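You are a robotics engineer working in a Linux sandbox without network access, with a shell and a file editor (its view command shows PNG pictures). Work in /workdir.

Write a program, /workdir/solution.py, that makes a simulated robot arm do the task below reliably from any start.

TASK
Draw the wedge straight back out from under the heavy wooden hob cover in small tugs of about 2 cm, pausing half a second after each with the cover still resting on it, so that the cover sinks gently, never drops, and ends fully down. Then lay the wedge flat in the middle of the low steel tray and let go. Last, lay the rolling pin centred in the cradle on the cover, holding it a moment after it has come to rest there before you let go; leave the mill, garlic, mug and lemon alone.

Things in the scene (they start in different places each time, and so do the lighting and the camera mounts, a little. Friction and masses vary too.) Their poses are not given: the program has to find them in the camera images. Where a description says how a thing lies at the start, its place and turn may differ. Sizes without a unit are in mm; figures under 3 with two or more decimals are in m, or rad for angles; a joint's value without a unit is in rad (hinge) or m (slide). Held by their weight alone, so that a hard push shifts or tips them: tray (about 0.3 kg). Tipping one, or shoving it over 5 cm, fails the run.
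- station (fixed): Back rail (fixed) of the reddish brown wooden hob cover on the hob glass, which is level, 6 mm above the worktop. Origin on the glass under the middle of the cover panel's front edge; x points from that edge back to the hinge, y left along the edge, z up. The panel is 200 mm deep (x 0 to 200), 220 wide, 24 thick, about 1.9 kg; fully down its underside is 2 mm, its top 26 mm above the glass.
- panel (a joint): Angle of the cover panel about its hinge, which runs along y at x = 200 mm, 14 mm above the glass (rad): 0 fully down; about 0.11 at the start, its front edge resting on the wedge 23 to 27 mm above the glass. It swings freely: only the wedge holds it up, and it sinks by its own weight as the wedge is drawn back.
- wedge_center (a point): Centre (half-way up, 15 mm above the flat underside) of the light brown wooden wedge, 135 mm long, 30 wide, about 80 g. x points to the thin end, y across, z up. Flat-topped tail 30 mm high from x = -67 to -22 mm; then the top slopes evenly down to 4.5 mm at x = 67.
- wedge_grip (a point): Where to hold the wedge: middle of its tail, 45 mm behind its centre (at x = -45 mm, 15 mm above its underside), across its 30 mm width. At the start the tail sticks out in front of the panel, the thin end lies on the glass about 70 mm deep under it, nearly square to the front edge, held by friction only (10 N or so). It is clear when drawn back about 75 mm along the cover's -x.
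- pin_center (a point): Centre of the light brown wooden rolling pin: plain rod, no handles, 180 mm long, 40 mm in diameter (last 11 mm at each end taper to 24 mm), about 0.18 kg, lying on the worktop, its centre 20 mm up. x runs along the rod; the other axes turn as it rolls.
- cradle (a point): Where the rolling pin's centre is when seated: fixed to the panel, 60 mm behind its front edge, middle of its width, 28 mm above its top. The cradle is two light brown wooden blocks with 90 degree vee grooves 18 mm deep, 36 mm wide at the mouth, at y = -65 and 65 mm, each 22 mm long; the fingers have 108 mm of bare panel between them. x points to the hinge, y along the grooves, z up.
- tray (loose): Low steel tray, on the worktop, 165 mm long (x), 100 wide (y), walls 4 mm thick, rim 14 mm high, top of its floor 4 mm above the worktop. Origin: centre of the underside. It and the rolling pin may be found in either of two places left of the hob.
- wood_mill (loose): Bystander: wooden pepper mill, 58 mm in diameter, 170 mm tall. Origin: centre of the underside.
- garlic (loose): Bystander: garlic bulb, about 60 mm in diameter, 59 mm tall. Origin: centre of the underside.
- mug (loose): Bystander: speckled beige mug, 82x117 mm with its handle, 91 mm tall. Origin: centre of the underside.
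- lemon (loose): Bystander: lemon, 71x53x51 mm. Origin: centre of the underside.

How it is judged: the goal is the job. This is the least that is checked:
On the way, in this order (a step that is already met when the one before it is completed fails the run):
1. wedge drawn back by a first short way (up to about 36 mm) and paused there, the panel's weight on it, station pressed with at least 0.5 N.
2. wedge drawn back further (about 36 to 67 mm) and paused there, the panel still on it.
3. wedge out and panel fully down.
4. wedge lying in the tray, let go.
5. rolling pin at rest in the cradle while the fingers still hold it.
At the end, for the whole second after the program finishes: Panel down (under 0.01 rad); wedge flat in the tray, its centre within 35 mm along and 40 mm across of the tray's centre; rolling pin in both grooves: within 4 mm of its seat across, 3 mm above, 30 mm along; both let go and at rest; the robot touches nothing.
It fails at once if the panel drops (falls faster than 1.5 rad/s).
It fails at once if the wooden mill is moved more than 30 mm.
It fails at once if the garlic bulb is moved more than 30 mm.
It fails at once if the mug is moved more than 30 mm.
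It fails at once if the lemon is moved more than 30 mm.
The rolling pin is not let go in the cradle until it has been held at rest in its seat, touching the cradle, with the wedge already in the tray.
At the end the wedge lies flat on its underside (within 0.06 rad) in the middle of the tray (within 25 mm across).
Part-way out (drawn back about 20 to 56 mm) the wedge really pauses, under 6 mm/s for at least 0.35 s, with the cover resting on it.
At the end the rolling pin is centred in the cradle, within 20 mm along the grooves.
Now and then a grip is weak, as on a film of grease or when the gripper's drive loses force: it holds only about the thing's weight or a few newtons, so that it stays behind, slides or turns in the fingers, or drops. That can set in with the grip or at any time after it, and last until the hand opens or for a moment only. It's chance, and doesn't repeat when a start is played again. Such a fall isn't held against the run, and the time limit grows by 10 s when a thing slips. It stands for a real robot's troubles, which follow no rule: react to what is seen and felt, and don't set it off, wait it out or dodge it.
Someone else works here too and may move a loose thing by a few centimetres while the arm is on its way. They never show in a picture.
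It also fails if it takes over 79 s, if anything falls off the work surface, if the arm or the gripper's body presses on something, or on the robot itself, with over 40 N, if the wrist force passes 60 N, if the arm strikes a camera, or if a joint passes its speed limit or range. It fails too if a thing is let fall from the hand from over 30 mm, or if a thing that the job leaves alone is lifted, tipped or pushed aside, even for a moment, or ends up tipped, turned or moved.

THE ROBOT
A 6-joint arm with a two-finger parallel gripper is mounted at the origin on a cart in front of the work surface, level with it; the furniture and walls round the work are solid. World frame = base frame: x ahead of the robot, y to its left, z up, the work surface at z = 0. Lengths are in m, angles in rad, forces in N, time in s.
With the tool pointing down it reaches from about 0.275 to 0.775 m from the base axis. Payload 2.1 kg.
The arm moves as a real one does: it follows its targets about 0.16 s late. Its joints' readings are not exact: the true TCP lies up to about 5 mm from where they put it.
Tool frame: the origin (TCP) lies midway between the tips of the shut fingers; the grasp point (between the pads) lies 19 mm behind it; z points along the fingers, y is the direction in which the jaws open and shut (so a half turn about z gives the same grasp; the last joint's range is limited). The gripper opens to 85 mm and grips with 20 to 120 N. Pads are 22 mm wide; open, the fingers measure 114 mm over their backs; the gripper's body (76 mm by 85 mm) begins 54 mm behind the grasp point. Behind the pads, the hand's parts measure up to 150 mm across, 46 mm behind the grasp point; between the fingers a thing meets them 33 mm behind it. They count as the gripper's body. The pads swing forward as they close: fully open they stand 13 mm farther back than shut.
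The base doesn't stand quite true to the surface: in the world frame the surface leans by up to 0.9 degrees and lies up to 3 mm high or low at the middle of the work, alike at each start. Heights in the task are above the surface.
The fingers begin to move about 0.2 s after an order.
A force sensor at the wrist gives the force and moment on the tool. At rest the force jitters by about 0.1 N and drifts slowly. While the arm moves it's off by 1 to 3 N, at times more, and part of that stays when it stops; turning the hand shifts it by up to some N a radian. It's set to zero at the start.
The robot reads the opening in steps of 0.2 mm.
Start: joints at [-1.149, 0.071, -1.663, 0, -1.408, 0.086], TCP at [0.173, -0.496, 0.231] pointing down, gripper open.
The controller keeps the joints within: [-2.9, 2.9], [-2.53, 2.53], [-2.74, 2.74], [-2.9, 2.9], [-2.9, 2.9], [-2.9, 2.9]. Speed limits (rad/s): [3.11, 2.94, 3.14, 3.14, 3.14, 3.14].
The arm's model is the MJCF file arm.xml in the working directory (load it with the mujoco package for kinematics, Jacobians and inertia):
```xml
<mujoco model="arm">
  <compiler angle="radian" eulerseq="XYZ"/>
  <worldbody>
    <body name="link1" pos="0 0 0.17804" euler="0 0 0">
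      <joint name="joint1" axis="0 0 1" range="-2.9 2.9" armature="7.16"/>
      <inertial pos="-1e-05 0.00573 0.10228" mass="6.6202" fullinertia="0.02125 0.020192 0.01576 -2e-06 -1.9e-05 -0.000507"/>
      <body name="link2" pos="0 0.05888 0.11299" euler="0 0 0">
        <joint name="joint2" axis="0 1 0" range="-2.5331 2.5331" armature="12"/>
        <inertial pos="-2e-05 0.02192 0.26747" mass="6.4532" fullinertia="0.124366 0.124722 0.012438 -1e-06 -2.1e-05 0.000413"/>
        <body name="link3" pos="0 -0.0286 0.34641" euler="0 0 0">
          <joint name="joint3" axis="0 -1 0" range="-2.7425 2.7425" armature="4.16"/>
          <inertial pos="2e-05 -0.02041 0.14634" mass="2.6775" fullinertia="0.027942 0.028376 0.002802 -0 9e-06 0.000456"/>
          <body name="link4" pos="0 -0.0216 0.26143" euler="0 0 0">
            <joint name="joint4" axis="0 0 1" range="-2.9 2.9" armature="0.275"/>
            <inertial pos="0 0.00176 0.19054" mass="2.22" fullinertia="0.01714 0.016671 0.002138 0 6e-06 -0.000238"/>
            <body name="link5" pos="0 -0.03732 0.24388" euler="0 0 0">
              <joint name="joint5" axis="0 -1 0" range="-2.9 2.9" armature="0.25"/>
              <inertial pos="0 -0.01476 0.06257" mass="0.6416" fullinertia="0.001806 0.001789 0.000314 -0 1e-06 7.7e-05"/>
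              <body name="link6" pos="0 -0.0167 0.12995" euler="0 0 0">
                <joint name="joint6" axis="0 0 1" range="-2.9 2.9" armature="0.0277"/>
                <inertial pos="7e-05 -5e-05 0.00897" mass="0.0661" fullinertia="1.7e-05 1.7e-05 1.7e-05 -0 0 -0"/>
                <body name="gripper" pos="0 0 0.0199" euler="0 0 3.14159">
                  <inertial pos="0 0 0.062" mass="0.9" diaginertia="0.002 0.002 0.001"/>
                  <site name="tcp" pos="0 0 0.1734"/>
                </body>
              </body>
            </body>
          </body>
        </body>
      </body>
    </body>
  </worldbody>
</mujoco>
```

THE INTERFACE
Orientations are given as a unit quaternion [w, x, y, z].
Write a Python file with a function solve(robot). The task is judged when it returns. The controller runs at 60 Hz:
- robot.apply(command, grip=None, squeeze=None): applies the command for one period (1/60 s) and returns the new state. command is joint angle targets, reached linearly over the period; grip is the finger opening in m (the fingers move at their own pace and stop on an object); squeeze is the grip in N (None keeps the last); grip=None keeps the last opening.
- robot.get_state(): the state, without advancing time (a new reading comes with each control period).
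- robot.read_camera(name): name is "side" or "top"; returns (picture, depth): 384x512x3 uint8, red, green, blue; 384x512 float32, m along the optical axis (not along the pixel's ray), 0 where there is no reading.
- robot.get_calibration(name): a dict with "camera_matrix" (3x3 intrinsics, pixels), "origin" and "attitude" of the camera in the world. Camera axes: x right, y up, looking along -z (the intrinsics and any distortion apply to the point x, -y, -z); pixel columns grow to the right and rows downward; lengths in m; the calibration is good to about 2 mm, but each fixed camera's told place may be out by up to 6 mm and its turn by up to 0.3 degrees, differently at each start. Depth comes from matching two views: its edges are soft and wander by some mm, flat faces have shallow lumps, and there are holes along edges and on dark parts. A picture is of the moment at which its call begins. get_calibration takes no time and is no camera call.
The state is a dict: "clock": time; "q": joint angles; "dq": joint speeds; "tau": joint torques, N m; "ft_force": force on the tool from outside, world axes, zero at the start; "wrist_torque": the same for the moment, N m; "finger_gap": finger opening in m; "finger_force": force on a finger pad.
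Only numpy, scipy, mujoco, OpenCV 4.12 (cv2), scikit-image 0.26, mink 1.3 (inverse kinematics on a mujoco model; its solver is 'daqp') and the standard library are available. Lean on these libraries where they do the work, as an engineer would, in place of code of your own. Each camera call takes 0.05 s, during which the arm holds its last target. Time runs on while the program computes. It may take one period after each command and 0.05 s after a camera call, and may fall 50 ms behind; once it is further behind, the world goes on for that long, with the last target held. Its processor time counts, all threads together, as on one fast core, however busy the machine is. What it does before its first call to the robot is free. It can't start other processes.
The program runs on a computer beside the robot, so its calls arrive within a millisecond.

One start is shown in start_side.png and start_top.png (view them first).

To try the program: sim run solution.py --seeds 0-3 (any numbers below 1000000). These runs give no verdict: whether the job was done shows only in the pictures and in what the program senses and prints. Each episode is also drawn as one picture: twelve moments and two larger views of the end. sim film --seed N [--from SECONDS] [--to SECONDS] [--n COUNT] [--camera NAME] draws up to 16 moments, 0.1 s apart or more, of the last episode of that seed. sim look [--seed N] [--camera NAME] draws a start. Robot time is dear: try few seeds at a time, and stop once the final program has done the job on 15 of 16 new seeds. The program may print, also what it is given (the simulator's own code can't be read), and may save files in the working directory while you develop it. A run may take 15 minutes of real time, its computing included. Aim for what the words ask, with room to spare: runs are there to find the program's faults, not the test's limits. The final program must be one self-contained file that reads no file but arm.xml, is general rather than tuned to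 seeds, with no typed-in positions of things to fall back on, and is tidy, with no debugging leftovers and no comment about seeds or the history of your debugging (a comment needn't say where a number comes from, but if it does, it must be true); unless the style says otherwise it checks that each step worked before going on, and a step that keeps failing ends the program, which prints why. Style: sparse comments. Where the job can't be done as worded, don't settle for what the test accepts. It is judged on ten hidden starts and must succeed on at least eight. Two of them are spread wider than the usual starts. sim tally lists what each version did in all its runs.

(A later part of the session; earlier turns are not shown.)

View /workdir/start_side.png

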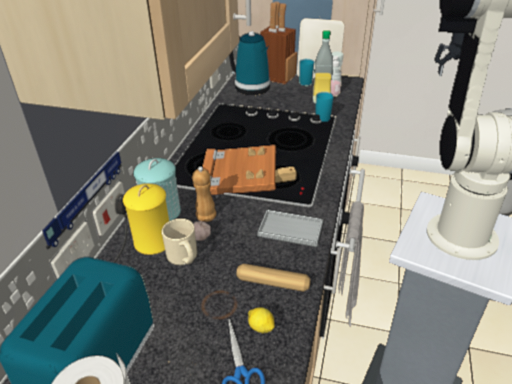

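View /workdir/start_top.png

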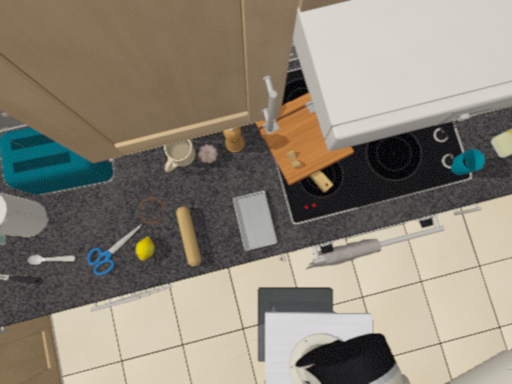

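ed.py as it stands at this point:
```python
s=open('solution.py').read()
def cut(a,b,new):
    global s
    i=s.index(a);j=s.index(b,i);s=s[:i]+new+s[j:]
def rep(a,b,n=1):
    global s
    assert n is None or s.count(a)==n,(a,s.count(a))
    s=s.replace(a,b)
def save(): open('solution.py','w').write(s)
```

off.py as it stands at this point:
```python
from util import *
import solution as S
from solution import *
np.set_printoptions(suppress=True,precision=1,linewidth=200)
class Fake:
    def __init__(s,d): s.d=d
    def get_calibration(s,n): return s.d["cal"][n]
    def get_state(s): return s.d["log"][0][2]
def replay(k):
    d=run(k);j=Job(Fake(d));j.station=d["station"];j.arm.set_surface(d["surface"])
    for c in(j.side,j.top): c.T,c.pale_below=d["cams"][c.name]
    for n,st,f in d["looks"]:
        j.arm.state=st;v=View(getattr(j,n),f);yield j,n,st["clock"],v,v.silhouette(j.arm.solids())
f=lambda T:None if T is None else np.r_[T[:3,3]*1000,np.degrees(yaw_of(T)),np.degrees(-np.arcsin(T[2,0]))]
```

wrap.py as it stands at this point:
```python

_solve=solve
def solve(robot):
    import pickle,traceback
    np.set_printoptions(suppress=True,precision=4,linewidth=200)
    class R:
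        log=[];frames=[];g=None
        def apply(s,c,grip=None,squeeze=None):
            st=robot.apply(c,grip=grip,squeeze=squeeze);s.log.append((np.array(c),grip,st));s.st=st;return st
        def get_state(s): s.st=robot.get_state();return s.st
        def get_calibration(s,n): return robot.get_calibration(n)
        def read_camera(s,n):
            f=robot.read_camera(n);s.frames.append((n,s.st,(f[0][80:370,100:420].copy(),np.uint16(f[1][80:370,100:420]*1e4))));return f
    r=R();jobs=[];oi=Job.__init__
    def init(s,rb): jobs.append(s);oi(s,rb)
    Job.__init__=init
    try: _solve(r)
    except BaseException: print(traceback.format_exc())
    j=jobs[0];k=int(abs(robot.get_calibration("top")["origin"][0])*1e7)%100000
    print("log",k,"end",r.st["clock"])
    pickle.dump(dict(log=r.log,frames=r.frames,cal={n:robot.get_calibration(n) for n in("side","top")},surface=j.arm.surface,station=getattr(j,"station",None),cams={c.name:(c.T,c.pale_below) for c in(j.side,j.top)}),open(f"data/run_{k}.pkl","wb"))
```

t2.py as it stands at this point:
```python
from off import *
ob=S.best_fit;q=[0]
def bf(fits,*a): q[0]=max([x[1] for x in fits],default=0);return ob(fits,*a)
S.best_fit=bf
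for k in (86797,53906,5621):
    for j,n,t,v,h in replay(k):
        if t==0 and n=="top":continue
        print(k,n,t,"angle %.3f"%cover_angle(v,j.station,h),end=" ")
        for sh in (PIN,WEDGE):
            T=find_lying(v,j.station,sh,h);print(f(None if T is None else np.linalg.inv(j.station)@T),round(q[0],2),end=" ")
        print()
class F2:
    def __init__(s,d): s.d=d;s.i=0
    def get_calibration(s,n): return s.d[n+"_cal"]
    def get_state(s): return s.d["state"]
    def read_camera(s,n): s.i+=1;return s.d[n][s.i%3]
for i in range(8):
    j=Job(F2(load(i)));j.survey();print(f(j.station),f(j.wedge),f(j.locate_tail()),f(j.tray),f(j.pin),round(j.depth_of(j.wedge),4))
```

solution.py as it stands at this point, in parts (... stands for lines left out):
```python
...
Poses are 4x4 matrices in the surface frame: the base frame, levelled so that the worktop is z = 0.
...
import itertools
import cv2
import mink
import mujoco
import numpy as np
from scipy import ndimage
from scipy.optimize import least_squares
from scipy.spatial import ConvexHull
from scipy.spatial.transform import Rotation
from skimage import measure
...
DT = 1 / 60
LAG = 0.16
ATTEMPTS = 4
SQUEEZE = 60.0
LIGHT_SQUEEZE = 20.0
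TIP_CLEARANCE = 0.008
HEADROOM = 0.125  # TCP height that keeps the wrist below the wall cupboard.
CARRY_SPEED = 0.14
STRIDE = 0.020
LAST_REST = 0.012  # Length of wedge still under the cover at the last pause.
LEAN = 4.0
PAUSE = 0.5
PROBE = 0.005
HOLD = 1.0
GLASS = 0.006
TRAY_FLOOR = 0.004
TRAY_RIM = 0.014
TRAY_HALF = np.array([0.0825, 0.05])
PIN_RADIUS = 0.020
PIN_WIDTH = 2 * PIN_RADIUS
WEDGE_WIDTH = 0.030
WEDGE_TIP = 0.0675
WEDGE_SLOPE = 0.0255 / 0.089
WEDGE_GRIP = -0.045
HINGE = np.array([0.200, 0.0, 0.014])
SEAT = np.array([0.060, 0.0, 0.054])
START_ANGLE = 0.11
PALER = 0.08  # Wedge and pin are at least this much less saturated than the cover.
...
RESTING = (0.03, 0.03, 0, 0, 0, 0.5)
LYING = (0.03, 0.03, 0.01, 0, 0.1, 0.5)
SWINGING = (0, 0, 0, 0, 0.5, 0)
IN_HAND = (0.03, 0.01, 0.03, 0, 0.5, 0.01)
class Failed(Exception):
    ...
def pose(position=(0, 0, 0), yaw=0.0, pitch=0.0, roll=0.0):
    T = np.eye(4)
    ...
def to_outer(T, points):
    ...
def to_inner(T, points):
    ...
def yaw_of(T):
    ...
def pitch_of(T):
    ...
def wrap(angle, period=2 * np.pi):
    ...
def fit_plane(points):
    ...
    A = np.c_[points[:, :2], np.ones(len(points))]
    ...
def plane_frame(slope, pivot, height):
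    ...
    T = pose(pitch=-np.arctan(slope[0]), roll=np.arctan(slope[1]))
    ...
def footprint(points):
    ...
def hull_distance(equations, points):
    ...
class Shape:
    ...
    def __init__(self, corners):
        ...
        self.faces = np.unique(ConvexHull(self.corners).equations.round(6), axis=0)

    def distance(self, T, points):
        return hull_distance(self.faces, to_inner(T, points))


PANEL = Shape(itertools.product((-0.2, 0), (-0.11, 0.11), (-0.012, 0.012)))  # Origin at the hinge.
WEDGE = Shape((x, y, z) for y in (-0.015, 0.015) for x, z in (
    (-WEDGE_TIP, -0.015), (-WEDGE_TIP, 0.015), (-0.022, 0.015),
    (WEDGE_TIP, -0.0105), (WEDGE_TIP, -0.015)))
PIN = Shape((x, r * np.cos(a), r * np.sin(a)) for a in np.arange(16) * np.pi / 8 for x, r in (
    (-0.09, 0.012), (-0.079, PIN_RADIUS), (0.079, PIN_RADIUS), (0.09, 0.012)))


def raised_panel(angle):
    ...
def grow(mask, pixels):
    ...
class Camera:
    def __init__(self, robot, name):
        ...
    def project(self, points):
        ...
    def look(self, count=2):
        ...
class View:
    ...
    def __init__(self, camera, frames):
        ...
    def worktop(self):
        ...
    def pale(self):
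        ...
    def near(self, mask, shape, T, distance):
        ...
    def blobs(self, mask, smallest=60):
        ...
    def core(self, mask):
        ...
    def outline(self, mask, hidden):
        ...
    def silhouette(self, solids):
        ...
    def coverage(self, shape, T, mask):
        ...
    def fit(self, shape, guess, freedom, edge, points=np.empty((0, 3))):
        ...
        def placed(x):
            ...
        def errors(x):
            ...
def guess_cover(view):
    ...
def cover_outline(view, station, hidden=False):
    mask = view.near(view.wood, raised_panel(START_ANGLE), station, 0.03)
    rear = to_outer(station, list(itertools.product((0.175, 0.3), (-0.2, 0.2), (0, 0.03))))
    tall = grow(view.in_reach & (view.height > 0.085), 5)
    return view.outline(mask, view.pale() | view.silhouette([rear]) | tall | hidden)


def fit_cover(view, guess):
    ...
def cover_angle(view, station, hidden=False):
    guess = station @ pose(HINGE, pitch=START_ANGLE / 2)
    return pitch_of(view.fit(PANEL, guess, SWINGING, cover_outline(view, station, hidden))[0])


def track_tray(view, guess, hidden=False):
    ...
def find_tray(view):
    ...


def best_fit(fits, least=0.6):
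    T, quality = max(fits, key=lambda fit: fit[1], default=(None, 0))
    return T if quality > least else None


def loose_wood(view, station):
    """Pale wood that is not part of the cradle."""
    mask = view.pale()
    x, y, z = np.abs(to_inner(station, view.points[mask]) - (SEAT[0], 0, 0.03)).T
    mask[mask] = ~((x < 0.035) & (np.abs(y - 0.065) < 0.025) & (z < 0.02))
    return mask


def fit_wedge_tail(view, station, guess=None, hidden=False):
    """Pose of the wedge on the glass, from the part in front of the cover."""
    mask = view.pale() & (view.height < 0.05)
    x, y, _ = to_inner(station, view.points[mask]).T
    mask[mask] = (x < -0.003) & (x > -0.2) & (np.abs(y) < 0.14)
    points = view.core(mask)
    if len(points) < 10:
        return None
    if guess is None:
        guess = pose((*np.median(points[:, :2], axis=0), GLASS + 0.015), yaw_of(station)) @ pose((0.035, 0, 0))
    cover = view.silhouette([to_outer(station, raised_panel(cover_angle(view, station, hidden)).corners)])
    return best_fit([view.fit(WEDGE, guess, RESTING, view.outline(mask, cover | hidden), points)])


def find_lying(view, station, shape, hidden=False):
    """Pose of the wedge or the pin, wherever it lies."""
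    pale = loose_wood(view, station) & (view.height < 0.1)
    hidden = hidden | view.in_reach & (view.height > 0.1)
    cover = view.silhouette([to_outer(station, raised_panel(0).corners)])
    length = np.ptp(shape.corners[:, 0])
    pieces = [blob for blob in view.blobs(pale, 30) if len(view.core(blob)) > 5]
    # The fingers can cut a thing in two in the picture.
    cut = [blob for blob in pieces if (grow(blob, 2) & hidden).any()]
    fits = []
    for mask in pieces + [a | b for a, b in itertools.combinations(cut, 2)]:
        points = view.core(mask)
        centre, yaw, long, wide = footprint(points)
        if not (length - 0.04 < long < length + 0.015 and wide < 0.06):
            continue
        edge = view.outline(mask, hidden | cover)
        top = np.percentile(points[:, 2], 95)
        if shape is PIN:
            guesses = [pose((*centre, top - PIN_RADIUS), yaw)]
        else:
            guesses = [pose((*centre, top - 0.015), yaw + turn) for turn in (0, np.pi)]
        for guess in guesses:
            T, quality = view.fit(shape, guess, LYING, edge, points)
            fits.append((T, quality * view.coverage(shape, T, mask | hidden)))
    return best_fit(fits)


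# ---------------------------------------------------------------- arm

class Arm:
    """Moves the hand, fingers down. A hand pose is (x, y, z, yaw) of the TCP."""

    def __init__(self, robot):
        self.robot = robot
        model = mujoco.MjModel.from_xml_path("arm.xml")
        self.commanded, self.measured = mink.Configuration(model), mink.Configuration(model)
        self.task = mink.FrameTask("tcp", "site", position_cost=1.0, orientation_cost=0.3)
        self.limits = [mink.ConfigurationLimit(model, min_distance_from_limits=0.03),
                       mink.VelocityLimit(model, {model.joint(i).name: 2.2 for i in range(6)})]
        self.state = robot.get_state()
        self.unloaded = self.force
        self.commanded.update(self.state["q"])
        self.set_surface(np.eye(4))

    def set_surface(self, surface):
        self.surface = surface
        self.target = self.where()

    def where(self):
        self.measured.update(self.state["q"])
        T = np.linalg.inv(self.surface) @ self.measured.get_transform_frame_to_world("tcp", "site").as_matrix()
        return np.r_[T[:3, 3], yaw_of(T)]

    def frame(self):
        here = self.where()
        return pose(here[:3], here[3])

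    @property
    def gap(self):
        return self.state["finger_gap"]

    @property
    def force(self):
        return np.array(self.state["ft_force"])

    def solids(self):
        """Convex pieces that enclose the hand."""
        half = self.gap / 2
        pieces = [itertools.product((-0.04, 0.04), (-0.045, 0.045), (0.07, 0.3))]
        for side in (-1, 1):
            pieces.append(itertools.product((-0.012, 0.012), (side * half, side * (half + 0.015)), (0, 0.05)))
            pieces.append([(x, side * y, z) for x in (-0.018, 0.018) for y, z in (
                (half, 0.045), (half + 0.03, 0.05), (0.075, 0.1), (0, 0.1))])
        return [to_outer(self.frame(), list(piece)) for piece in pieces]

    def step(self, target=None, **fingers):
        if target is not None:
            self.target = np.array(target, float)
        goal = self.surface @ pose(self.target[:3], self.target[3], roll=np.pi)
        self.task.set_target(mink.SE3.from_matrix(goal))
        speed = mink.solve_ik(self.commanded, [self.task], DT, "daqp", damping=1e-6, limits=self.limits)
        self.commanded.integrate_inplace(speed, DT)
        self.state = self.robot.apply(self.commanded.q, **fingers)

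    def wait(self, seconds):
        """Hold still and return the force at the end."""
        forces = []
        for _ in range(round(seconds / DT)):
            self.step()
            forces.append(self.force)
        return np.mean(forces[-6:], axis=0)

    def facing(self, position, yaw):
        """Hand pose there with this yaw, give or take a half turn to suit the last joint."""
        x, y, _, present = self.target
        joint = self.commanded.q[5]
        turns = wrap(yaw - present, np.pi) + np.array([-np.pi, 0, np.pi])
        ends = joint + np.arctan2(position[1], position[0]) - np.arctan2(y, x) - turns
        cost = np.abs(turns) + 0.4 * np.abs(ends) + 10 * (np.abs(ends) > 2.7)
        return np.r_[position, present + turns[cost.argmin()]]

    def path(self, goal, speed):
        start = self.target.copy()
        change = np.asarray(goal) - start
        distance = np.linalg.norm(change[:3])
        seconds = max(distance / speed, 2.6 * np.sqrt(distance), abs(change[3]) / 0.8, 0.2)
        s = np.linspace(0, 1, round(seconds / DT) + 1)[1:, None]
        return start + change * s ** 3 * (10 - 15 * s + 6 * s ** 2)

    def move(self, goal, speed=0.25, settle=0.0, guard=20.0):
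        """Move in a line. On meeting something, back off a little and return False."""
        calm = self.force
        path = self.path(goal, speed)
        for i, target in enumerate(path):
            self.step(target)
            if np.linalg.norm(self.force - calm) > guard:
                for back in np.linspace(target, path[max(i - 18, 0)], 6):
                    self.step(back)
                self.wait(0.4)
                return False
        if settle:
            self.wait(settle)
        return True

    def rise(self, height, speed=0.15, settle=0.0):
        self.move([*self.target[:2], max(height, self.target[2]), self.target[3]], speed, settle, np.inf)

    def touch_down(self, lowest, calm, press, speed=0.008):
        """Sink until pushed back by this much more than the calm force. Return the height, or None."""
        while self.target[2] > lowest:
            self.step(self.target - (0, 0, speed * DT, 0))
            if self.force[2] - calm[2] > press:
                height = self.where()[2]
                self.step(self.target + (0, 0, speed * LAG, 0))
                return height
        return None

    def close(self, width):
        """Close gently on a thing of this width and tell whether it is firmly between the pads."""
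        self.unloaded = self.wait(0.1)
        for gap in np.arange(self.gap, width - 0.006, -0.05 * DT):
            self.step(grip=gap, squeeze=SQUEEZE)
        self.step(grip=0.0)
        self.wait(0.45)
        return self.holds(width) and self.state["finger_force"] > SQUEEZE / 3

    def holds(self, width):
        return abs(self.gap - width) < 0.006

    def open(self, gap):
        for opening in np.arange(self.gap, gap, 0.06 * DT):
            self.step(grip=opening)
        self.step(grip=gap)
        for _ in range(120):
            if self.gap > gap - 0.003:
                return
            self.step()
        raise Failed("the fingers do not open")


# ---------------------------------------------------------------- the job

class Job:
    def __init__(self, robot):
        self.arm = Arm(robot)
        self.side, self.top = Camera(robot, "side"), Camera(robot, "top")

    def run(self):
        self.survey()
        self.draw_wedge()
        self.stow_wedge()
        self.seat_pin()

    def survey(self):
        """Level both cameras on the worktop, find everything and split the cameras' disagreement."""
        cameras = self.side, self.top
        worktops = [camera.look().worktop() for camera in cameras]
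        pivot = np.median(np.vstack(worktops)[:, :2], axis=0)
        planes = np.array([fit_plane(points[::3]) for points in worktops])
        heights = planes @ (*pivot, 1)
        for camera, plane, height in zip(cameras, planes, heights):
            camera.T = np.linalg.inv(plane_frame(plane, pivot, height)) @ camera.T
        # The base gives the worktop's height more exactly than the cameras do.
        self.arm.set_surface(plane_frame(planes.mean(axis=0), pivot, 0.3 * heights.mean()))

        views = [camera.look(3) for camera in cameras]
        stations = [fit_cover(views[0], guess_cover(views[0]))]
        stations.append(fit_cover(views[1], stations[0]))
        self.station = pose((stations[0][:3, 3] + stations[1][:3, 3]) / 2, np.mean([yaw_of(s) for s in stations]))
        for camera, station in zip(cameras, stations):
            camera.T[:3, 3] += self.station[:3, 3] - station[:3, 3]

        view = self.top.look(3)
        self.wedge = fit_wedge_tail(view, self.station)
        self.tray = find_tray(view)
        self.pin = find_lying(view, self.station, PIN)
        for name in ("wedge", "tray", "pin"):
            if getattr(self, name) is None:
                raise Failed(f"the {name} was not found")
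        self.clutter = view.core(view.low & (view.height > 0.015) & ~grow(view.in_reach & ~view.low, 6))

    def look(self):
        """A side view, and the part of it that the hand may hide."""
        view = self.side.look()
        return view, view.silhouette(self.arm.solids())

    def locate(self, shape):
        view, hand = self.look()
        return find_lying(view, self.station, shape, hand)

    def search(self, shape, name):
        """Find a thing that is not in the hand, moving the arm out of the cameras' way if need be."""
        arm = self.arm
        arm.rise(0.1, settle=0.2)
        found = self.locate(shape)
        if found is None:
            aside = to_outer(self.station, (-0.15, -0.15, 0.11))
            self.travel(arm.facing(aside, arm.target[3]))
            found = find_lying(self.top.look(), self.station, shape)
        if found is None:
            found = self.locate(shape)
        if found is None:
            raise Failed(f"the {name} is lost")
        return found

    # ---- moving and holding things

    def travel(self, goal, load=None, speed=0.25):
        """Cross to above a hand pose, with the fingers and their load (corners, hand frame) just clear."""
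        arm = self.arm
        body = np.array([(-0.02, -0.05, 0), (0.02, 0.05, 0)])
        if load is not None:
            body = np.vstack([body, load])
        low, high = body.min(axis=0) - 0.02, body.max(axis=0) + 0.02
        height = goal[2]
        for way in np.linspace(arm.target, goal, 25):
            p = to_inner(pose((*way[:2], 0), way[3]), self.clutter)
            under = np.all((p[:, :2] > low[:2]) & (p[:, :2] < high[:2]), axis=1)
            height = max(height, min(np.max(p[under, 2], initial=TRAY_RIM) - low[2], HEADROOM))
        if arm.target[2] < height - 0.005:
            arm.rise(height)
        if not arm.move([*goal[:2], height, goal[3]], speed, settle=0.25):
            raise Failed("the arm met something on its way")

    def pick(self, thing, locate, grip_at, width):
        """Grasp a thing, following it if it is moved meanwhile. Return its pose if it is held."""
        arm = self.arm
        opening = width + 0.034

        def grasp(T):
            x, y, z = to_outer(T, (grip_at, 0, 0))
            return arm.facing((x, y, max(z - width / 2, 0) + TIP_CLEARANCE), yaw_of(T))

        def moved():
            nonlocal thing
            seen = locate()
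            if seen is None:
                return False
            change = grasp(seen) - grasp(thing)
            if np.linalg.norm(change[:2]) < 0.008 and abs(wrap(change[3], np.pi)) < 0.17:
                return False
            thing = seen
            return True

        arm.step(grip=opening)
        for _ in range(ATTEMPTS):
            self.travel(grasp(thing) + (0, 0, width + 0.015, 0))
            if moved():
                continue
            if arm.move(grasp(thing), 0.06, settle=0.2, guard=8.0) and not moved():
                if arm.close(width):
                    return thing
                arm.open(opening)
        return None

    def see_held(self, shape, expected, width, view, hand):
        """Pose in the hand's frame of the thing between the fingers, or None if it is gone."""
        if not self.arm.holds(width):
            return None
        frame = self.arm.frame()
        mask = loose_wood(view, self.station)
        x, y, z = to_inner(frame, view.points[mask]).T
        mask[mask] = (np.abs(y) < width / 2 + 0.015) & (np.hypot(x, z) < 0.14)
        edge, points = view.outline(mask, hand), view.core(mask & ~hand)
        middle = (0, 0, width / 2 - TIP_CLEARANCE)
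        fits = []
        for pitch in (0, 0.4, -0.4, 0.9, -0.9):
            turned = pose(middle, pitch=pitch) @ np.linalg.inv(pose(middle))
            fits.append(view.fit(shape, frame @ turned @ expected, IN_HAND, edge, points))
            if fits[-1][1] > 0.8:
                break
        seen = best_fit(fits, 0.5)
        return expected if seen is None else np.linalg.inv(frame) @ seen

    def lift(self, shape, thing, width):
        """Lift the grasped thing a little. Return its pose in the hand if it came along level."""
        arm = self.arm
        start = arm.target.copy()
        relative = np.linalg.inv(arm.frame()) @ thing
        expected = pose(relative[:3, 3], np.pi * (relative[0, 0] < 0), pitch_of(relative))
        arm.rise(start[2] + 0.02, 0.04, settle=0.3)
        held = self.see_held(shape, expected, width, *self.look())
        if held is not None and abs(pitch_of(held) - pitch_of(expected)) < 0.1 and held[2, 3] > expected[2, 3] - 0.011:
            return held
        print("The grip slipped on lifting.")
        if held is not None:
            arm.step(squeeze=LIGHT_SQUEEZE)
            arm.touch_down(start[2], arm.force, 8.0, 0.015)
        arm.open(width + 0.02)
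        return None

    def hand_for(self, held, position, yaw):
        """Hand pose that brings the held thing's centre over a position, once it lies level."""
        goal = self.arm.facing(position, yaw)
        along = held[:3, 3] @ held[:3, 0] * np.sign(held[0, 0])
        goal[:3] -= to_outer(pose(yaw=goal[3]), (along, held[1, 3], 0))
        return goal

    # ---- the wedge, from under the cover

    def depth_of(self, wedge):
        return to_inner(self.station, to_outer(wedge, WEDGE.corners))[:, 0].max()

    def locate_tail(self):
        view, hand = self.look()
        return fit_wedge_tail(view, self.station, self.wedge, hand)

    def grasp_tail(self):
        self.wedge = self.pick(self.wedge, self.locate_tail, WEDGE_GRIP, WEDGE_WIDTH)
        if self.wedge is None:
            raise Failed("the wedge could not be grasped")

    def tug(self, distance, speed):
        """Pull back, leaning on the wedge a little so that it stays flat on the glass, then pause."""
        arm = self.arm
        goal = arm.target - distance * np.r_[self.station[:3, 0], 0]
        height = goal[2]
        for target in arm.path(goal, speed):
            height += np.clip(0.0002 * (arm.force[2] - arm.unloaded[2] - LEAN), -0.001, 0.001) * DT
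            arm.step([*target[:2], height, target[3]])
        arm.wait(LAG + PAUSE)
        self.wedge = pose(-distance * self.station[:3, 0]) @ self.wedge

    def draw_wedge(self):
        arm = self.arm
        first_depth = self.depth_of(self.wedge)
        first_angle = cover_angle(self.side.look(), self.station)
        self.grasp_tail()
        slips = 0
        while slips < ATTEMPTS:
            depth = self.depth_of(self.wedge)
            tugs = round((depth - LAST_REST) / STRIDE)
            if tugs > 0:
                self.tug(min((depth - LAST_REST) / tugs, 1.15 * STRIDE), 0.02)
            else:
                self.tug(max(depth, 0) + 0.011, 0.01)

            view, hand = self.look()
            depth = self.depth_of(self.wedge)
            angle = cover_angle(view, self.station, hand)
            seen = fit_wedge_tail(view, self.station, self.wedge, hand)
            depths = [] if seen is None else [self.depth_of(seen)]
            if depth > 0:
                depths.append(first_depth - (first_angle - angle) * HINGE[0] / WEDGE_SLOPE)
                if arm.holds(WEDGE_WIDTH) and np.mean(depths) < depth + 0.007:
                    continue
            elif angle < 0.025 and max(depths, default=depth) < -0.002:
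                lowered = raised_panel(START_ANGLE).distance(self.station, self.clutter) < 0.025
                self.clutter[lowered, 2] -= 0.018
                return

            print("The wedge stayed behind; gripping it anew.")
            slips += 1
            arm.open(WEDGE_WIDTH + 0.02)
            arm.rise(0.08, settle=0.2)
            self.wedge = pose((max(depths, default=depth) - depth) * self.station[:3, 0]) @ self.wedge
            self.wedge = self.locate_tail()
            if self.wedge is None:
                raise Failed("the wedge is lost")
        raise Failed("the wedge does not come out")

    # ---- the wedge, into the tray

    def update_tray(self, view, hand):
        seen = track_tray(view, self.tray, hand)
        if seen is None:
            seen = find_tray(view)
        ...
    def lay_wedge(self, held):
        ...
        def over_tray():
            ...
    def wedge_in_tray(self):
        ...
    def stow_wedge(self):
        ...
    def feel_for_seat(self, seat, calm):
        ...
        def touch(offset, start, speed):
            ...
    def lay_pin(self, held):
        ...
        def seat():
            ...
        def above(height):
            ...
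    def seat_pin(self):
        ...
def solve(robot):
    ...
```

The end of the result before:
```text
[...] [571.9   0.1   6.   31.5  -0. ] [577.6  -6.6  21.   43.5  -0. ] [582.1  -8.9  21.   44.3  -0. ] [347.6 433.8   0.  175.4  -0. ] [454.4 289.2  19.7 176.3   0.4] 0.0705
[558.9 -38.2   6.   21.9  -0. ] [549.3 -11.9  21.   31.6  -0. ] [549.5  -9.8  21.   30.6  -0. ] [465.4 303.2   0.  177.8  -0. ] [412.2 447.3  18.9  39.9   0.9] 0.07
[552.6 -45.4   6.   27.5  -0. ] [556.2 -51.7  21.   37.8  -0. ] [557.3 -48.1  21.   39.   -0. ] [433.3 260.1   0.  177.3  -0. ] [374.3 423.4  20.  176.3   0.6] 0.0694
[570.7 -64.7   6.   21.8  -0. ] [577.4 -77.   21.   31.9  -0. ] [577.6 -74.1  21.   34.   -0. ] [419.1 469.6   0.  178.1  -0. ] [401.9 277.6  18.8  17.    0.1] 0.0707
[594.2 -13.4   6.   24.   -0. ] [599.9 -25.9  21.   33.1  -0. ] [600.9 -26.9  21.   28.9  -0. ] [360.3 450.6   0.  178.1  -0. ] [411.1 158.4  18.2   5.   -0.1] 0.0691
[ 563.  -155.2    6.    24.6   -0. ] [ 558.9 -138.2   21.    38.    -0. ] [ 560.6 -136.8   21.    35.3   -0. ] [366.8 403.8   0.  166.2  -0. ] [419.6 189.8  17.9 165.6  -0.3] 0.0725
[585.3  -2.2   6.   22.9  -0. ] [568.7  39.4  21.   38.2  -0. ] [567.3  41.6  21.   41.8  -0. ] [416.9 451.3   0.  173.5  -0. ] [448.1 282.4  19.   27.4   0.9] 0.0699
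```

```bash
cd /workdir; python - <<'E'
from ed import *
rep('''    tall = grow(view.in_reach & (view.height > 0.085), 5)
    return view.outline(mask, view.pale() | view.silhouette([rear]) | tall | hidden)''','''    tall = view.in_reach & (view.height > 0.085) | grow(view.in_reach & (view.height > 0.45), 5)
    pale = ndimage.binary_opening(view.pale(), np.ones((3, 3)))
    return view.outline(mask, pale | view.silhouette([rear]) | tall | hidden)''')
rep('''    return pitch_of(view.fit(PANEL, guess, SWINGING, cover_outline(view, station, hidden))[0])''','''    panel = best_fit([view.fit(PANEL, guess, SWINGING, cover_outline(view, station, hidden))], 0.3)
    return None if panel is None else pitch_of(panel)''')
rep("    cover = view.silhouette([to_outer(station, raised_panel(cover_angle(view, station, hidden)).corners)])","    cover = view.silhouette([to_outer(station, raised_panel(angle).corners) for angle in (0, START_ANGLE)])")
save()
E
cat > t3.py <<'E'
from off import *
ob=S.best_fit;q=[0]
def bf(fits,*a): q[0]=max([x[1] for x in fits],default=0);return ob(fits,*a)
S.best_fit=bf
ims=[]
for k in (86797,53906,5621):
    for j,n,t,v,h in replay(k):
        if t<21: print(k,n,t,cover_angle(v,j.station,h),len(cover_outline(v,j.station,h)),q)
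        if t>42 and n=="side":
            m=loose_wood(v,j.station)&(v.height<.1)
            print([np.round(footprint(v.core(b))[2:],3) for b in v.blobs(m,100)])
            ims.append(np.vstack([np.uint8(a[130:210,190:300]*255) for a in (v.value,v.saturation,m)]))
cv2.imwrite("pics/m.png",cv2.resize(np.hstack(ims),None,fx=4,fy=4,interpolation=0))
E
python t3.py
```

View /workdir/pics/m.png

```text
86797 side 0.0 0.11730589310832346 133 [np.float64(1.0)]
86797 top 0.0 0.16294030947177704 127 [np.float64(1.0)]
86797 side 0.0 0.11783657982836694 130 [np.float64(1.0)]
86797 top 0.0 0.16354765838468674 130 [np.float64(1.0)]
86797 side 3.35 0.11798414382071457 130 [np.float64(0.9847328244274809)]
86797 side 7.1333 0.11896154832764831 119 [np.float64(1.0)]
86797 side 9.4333 0.11728345296089712 117 [np.float64(1.0)]
86797 side 11.1667 0.08999026484796398 128 [np.float64(1.0)]
86797 side 12.9 0.060853680709539046 129 [np.float64(0.9923076923076923)]
86797 side 14.6333 0.027974401760280272 130 [np.float64(0.9923664122137404)]
86797 side 17.8 -7.595616405157684e-05 139 [np.float64(0.9928571428571429)]
86797 side 18.4333 0.0002974802001032309 146 [np.float64(0.9931972789115646)]
[array([0.2, 0. ]), array([0., 0.]), array([0., 0.]), array([0.1, 0. ])]
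53906 side 0.0 0.12041016281354956 112 [np.float64(0.9469026548672567)]
53906 top 0.0 0.12649009909940376 170 [np.float64(1.0)]
53906 side 0.0 0.12046400657303968 111 [np.float64(0.9642857142857143)]
53906 top 0.0 0.12805611339822556 167 [np.float64(1.0)]
53906 side 3.2667 0.12023133841348702 107 [np.float64(0.9629629629629629)]
53906 side 8.3167 0.12000062683543893 107 [np.float64(0.9351851851851852)]
53906 side 9.6667 0.12038886070856983 83 [np.float64(0.9761904761904762)]
53906 side 11.9667 0.12080706618806215 82 [np.float64(0.9759036144578314)]
53906 side 13.7 0.08966341152299054 110 [np.float64(1.0)]
53906 side 15.4333 0.06323881119676984 119 [np.float64(0.9916666666666667)]
53906 side 17.1667 0.03418303844141681 123 [np.float64(1.0)]
53906 side 20.3333 0.0034508361087292193 139 [np.float64(0.9928571428571429)]
53906 side 20.9667 0.003357670877137552 134 [np.float64(0.9925925925925926)]
[array([0.2, 0. ]), array([0.1, 0. ])]
5621 side 0.0 0.12021216558516179 111 [np.float64(0.9821428571428571)]
5621 top 0.0 0.17525505097242342 159 [np.float64(0.93125)]
5621 side 0.0 0.12003156209992731 111 [np.float64(0.9821428571428571)]
5621 top 0.0 0.17773043132798372 155 [np.float64(0.9487179487179487)]
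5621 side 3.15 0.12001140693001927 113 [np.float64(0.9473684210526315)]
5621 side 6.9333 0.12262430386734903 94 [np.float64(0.9473684210526315)]
5621 side 9.2333 0.1212288203107183 98 [np.float64(0.9393939393939394)]
5621 side 10.95 0.09978999060209857 116 [np.float64(0.9743589743589743)]
5621 side 12.6667 0.05936293990457765 117 [np.float64(0.9915254237288136)]
5621 side 14.3833 0.03284185888921204 121 [np.float64(0.9754098360655737)]
5621 side 17.55 0.005821925663307986 138 [np.float64(0.9712230215827338)]
5621 side 18.1833 0.005438100102999369 140 [np.float64(0.9716312056737588)]
[array([0.2, 0. ]), array([0.1, 0. ])]
```

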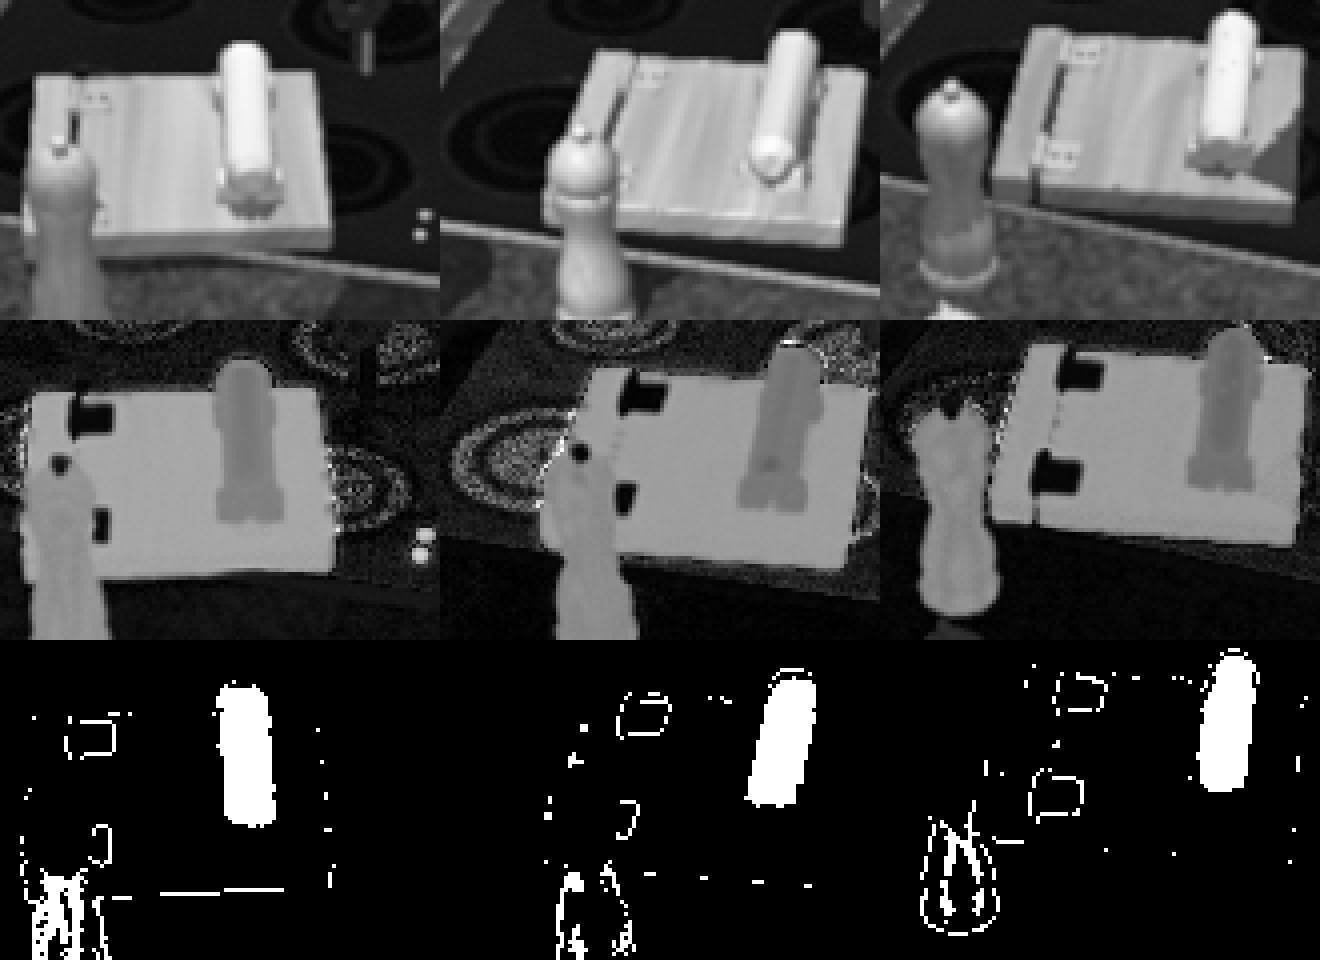

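```bash
cd /workdir; python - <<'E'
from ed import *
cut("def loose_wood","def fit_wedge_tail",'''def loose_wood(view, station):
    """Pale wood that is not part of the cradle."""
    mask = view.pale()
    for block in (station @ pose((SEAT[0], y, 0)) for y in (-0.065, 0.065)):
        mask &= ~view.near(grow(view.silhouette([to_outer(block, BLOCK.corners)]), 1), BLOCK, block, 0.008)
    return ndimage.binary_opening(mask, np.ones((2, 2)))


''')
rep("WEDGE = Shape","BLOCK = Shape(itertools.product((-0.028, 0.028), (-0.011, 0.011), (0.026, 0.044)))\nWEDGE = Shape")
rep('''def find_lying(view, station, shape, hidden=False):
    """Pose of the wedge or the pin, wherever it lies."""''','''def find_lying(view, station, shape, other, hidden=False):
    """Pose of the wedge or the pin, wherever it lies, given the last known pose of the other one."""''')
rep('''length - 0.04 < long < length + 0.015 and wide < 0.06):
            continue
''','''length - 0.055 < long < length + 0.04 and wide < 0.07):
            continue
        if np.mean((WEDGE if shape is PIN else PIN).distance(other, points) < 0.008) > 0.8:
            continue
''')
rep("self.pin = find_lying(view, self.station, PIN)","self.pin = None if self.wedge is None else find_lying(view, self.station, PIN, self.wedge)")
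cut("    def locate(self","    def search",'''    def locate(self, shape, camera=None):
        view = (camera or self.side).look()
        other = self.wedge if shape is PIN else self.pin
        return find_lying(view, self.station, shape, other, view.silhouette(self.arm.solids()))

''')
rep("find_lying(self.top.look(), self.station, shape)","self.locate(shape, self.top)")
rep('''        self.grasp_tail()
        slips = 0
        while slips < ATTEMPTS:
            depth''','''        if first_angle is None:
            raise Failed("the cover's edges cannot be seen")
        self.grasp_tail()
        slips = 0
        while True:
            depth''')
cut("            if depth > 0:\n","    # ---- the wedge, into",'''            if depth > 0 and angle is not None:
                depths.append(first_depth - (first_angle - angle) * HINGE[0] / WEDGE_SLOPE)
            if depth > 0 and depths and np.mean(depths) < depth + 0.007 and arm.holds(WEDGE_WIDTH):
                continue
            if depth <= 0 and depths and depths[0] < -0.002:
                break

            slips += 1
            if slips == ATTEMPTS:
                raise Failed("the wedge does not come out")
            print("The wedge stayed behind; gripping it anew.")
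            arm.open(WEDGE_WIDTH + 0.02)
            arm.rise(0.08, settle=0.2)
            self.wedge = pose((max(depths, default=depth) - depth) * self.station[:3, 0]) @ self.wedge
            self.wedge = self.locate_tail()
            if self.wedge is None:
                raise Failed("the wedge is lost")
            self.grasp_tail()

        if angle is not None and first_angle - angle < 0.75 * START_ANGLE:
            raise Failed("the cover did not come down")
        self.clutter[raised_panel(START_ANGLE).distance(self.station, self.clutter) < 0.025, 2] -= 0.018

''')
save()
E
sed -i 's/"angle %.3f"%cover_angle(v,j.station,h),//' t2.py; python t2.py | awk '$3>27 || /^\[/'
python - <<'E'
s=open('/workdir/wrap.py').read()
s=s.replace('''    try: _solve(r)''','''    def fm(T): return np.r_[T[:3,3]*1000,np.degrees(yaw_of(T)),np.degrees(pitch_of(T))].round(1) if getattr(T,"shape",0)==(4,4) else T
    def trace(cls,name,show):
        o=getattr(cls,name)
        def w(s,*a,**k):
            x=o(s,*a,**k);print(f"{r.st['clock']:.1f} {name}",show(s,x,a));return x
        setattr(cls,name,w)
    trace(Job,"see_held",lambda s,x,a:(fm(x),"UNSEEN") if x is a[1] else fm(x))
    trace(Job,"search",lambda s,x,a:fm(np.linalg.inv(s.station if a[0] is PIN else s.tray)@x))
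    trace(Arm,"touch_down",lambda s,x,a:x and round(x*1000,1))
    trace(Job,"tug",lambda s,x,a:f"{a[0]*1000:.1f} {s.arm.force.round(1)}")
    try: _solve(r)''')
open('/workdir/wrap.py','w').write(s)
E
cat solution.py wrap.py > dev.py; sim run dev.py --seeds 2-5
```

```text
86797 side 27.5667 None 0 None 0 
86797 side 28.8167 None 0 None 0 
86797 side 30.5667 None 0 None 0 
86797 side 31.8667 None 0 None 0 
86797 side 32.5833 None 0 None 0 
86797 side 33.8333 None 0 None 0 
86797 side 35.8167 None 0 None 0 
86797 side 38.0 None 0 None 0 
86797 side 39.45 None 0 None 0 
86797 side 47.95 None 0 None 0 
86797 top 47.95 None 0 None 0 
53906 side 28.2333 None 0 None 0 
53906 side 29.4167 None 0 None 0 
53906 side 30.6833 None 0 None 0 
53906 side 32.6667 None 0 None 0 
53906 side 35.6 None 0 None 0 
53906 side 37.05 None 0 None 0 
53906 side 45.2167 None 0 None 0 
53906 top 45.2167 None 0 None 0 
5621 side 27.4667 None 0 None 0 
5621 side 29.45 None 0 None 0 
5621 side 32.3333 None 0 None 0 
5621 side 33.7833 None 0 None 0 
5621 side 43.0667 None 0 None 0 
5621 top 43.0667 None 0 None 0 
[598.8  -4.3   6.   27.   -0. ] [594.1   7.4  21.   40.   -0. ] [595.8   6.7  21.   38.3  -0. ] [426.  408.6   0.    9.9  -0. ] [472.7 259.4  19.8 170.6  -0.9] 0.0702
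[572.8  -1.7   6.   31.5  -0. ] [578.9  -8.3  21.   43.4  -0. ] [580.9  -7.3  21.   44.3  -0. ] [348.8 432.2   0.  175.4  -0. ] [455.6 287.6  19.7 176.3   0.4] 0.0709
[558.8 -37.7   6.   21.8  -0. ] [549.3 -11.5  21.   31.7  -0. ] [549.6 -10.5  21.   30.   -0. ] [465.4 303.4   0.  177.8  -0. ] [412.2 447.6  18.9  39.9   0.9] 0.07
[552.5 -45.1   6.   27.4  -0. ] [556.4 -51.8  21.   37.6  -0. ] [557.8 -48.6  21.   38.2  -0. ] [433.4 260.    0.  177.3  -0. ] [374.4 423.4  20.  176.3   0.6] 0.0694
[570.1 -63.8   6.   21.7  -0. ] [576.8 -75.8  21.   32.3  -0. ] [578.1 -75.   21.   34.   -0. ] [418.7 470.4   0.  178.1  -0. ] [401.4 278.5  18.8  17.    0.1] 0.0708
[594.1 -12.9   6.   24.   -0. ] [600.1 -25.5  21.   32.9  -0. ] [600.9 -27.7  21.   29.1  -0. ] [360.3 451.1   0.  178.1  -0. ] [411.1 158.9  18.2   5.   -0.1] 0.0694
[ 562.9 -154.8    6.    25.    -0. ] [ 558.3 -137.9   21.    37.9   -0. ] [ 560.3 -136.3   21.    37.2   -0. ] [366.4 404.2   0.  166.2  -0. ] [419.2 190.2  17.9 165.6  -0.3] 0.0721
[585.4  -2.8   6.   23.4  -0. ] [568.7  38.8  21.   38.   -0. ] [567.1  42.2  21.   42.4  -0. ] [416.9 450.7   0.  173.5  -0. ] [448.1 281.9  19.   27.4   0.9] 0.0703
seed 2: ran (51.69 s, 0.12 s of it while the program computed)
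  peaks (forces smoothed over 0.04 s; joint_speed as a share of its limit): {'wrist_N': 17.38, 'joint_speed': 0.36}; upsets: ['tray was moved 19 mm at 22.1 s']
  printed:
    12.6 tug 19.4 [2.3 2.7 4.3]
    14.3 tug 19.4 [3.4 1.7 5.4]
    16.0 tug 19.4 [3.2 1.8 5.6]
    19.1 tug 23.0 [1.1 1.  3.8]
    20.0 see_held [44.3 -1.8  5.6  0.1 -0.3]
    23.6 see_held [46.3  0.   7.6 -0.2  0.8]
    24.4 see_held [46.3  0.   7.5 -0.4  1. ]
    27.5 touch_down 10.9
    29.2 search [ -1.    0.   18.  179.    0.7]
    34.2 see_held [-2.7 -5.  10.4 -0.1  0.4]
    38.8 see_held [-10.   -5.7   9.5  -0.1  -0.9]
    43.1 touch_down 52.0
    45.5 touch_down 56.7
    46.5 touch_down 50.4
    50.2 search [56.9 -3.5 53.8 90.4 -2.8]
    Done.
    log 53906 end 50.2417
seed 3: ran (47.03 s, 0.12 s of it while the program computed)
  peaks (forces smoothed over 0.04 s; joint_speed as a share of its limit): {'wrist_N': 16.75, 'joint_speed': 0.34}; upsets: ['tray was moved 25 mm at 17.0 s']
  printed:
    7.9 tug 19.1 [1.5 0.7 0.1]
    9.6 tug 19.1 [2.2 1.5 5.6]
    11.3 tug 19.1 [2.2 1.7 4.4]
    14.4 tug 23.0 [0.9 0.4 4.2]
    15.3 see_held [46.  -1.3  6.4 -0.1  0.4]
    18.9 see_held [51.9 -4.2  6.  -0.1  0.7]
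    19.8 see_held [52.9 -4.4  5.2 -0.2  0.6]
    22.8 touch_down 13.6
    24.4 search [   0.1    0.6   18.  -179.6    0.1]
    29.4 see_held [  4.5  -6.   10.7 179.1  -0.3]
    34.0 see_held [  3.8  -3.4  11.7 179.1  -1.1]
    38.2 touch_down 50.6
    40.7 touch_down 53.2
    41.8 touch_down 47.3
    45.6 search [57.1 -3.6 53.5 90.2 -1.7]
    Done.
    log 5621 end 45.575
seed 4: ran (56.54 s, 0.14 s of it while the program computed)
  peaks (forces smoothed over 0.04 s; joint_speed as a share of its limit): {'wrist_N': 17.65, 'joint_speed': 0.3}
  printed:
    7.9 tug 19.6 [3.1 1.4 2.3]
    9.6 tug 19.6 [3.8 1.5 5.1]
    11.4 tug 19.6 [3.8 1.5 4.2]
    14.4 tug 23.0 [1.8 0.8 4.1]
    15.3 see_held [44.1 -0.5  5.5 -0.2  0.8]
    20.6 see_held [47.6 -4.2  8.5 -2.   1.4]
    21.5 see_held [48.6 -5.4  6.5 -2.2  1.4]
    24.9 touch_down 10.8
    26.5 search [  0.3   0.4  17.5 178.1   1.2]
    36.2 see_held [-2.5 -3.6 10.1 -1.4  0.9]
    39.9 see_held [ 5.1 -7.1 10.1 -1.4 -1.5]
    44.4 touch_down 50.5
    46.6 touch_down 58.1
    47.4 touch_down 58.0
    49.0 touch_down 53.6
    50.3 touch_down 56.2
    51.4 touch_down 50.6
    55.1 search [55.5  1.8 51.6 90.1 -1.5]
    Done.
    log 8180 end 55.0833
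seed 5: ran (46.28 s, 0.13 s of it while the program computed)
  peaks (forces smoothed over 0.04 s; joint_speed as a share of its limit): {'wrist_N': 18.53, 'joint_speed': 0.31}
  printed:
    8.0 tug 19.1 [2.6 1.9 2.1]
    9.7 tug 19.1 [3.9 1.5 5.2]
    11.4 tug 19.1 [3.6 1.5 4.9]
    14.5 tug 23.0 [ 1.7 -0.7  4.3]
    15.4 see_held [44.  -0.2  6.9  0.   0. ]
    20.3 see_held [49.3 -4.   8.6  0.8  1.1]
    21.2 see_held [50.1 -2.   7.9  0.8  0.8]
    24.1 touch_down 11.7
    25.7 search [  -1.9    0.7   17.8 -179.     2.3]
    31.1 see_held [-0.3 -6.1 10.8  0.  -0.1]
    33.7 see_held [ 6.4 -3.1 10.7  0.1 -0.2]
    37.9 touch_down 50.3
    40.0 touch_down 56.4
    41.1 touch_down 49.8
    44.8 search [57.6 -1.1 53.  89.8 -0.3]
    Done.
    log 56948 end 44.8333
seed 2 drawn, picture: /workdir/pics/film_17_2.png
seed 3 drawn, picture: /workdir/pics/film_17_3.png
seed 4 drawn, picture: /workdir/pics/film_17_4.png
seed 5 drawn, picture: /workdir/pics/film_17_5.png
4 run
```

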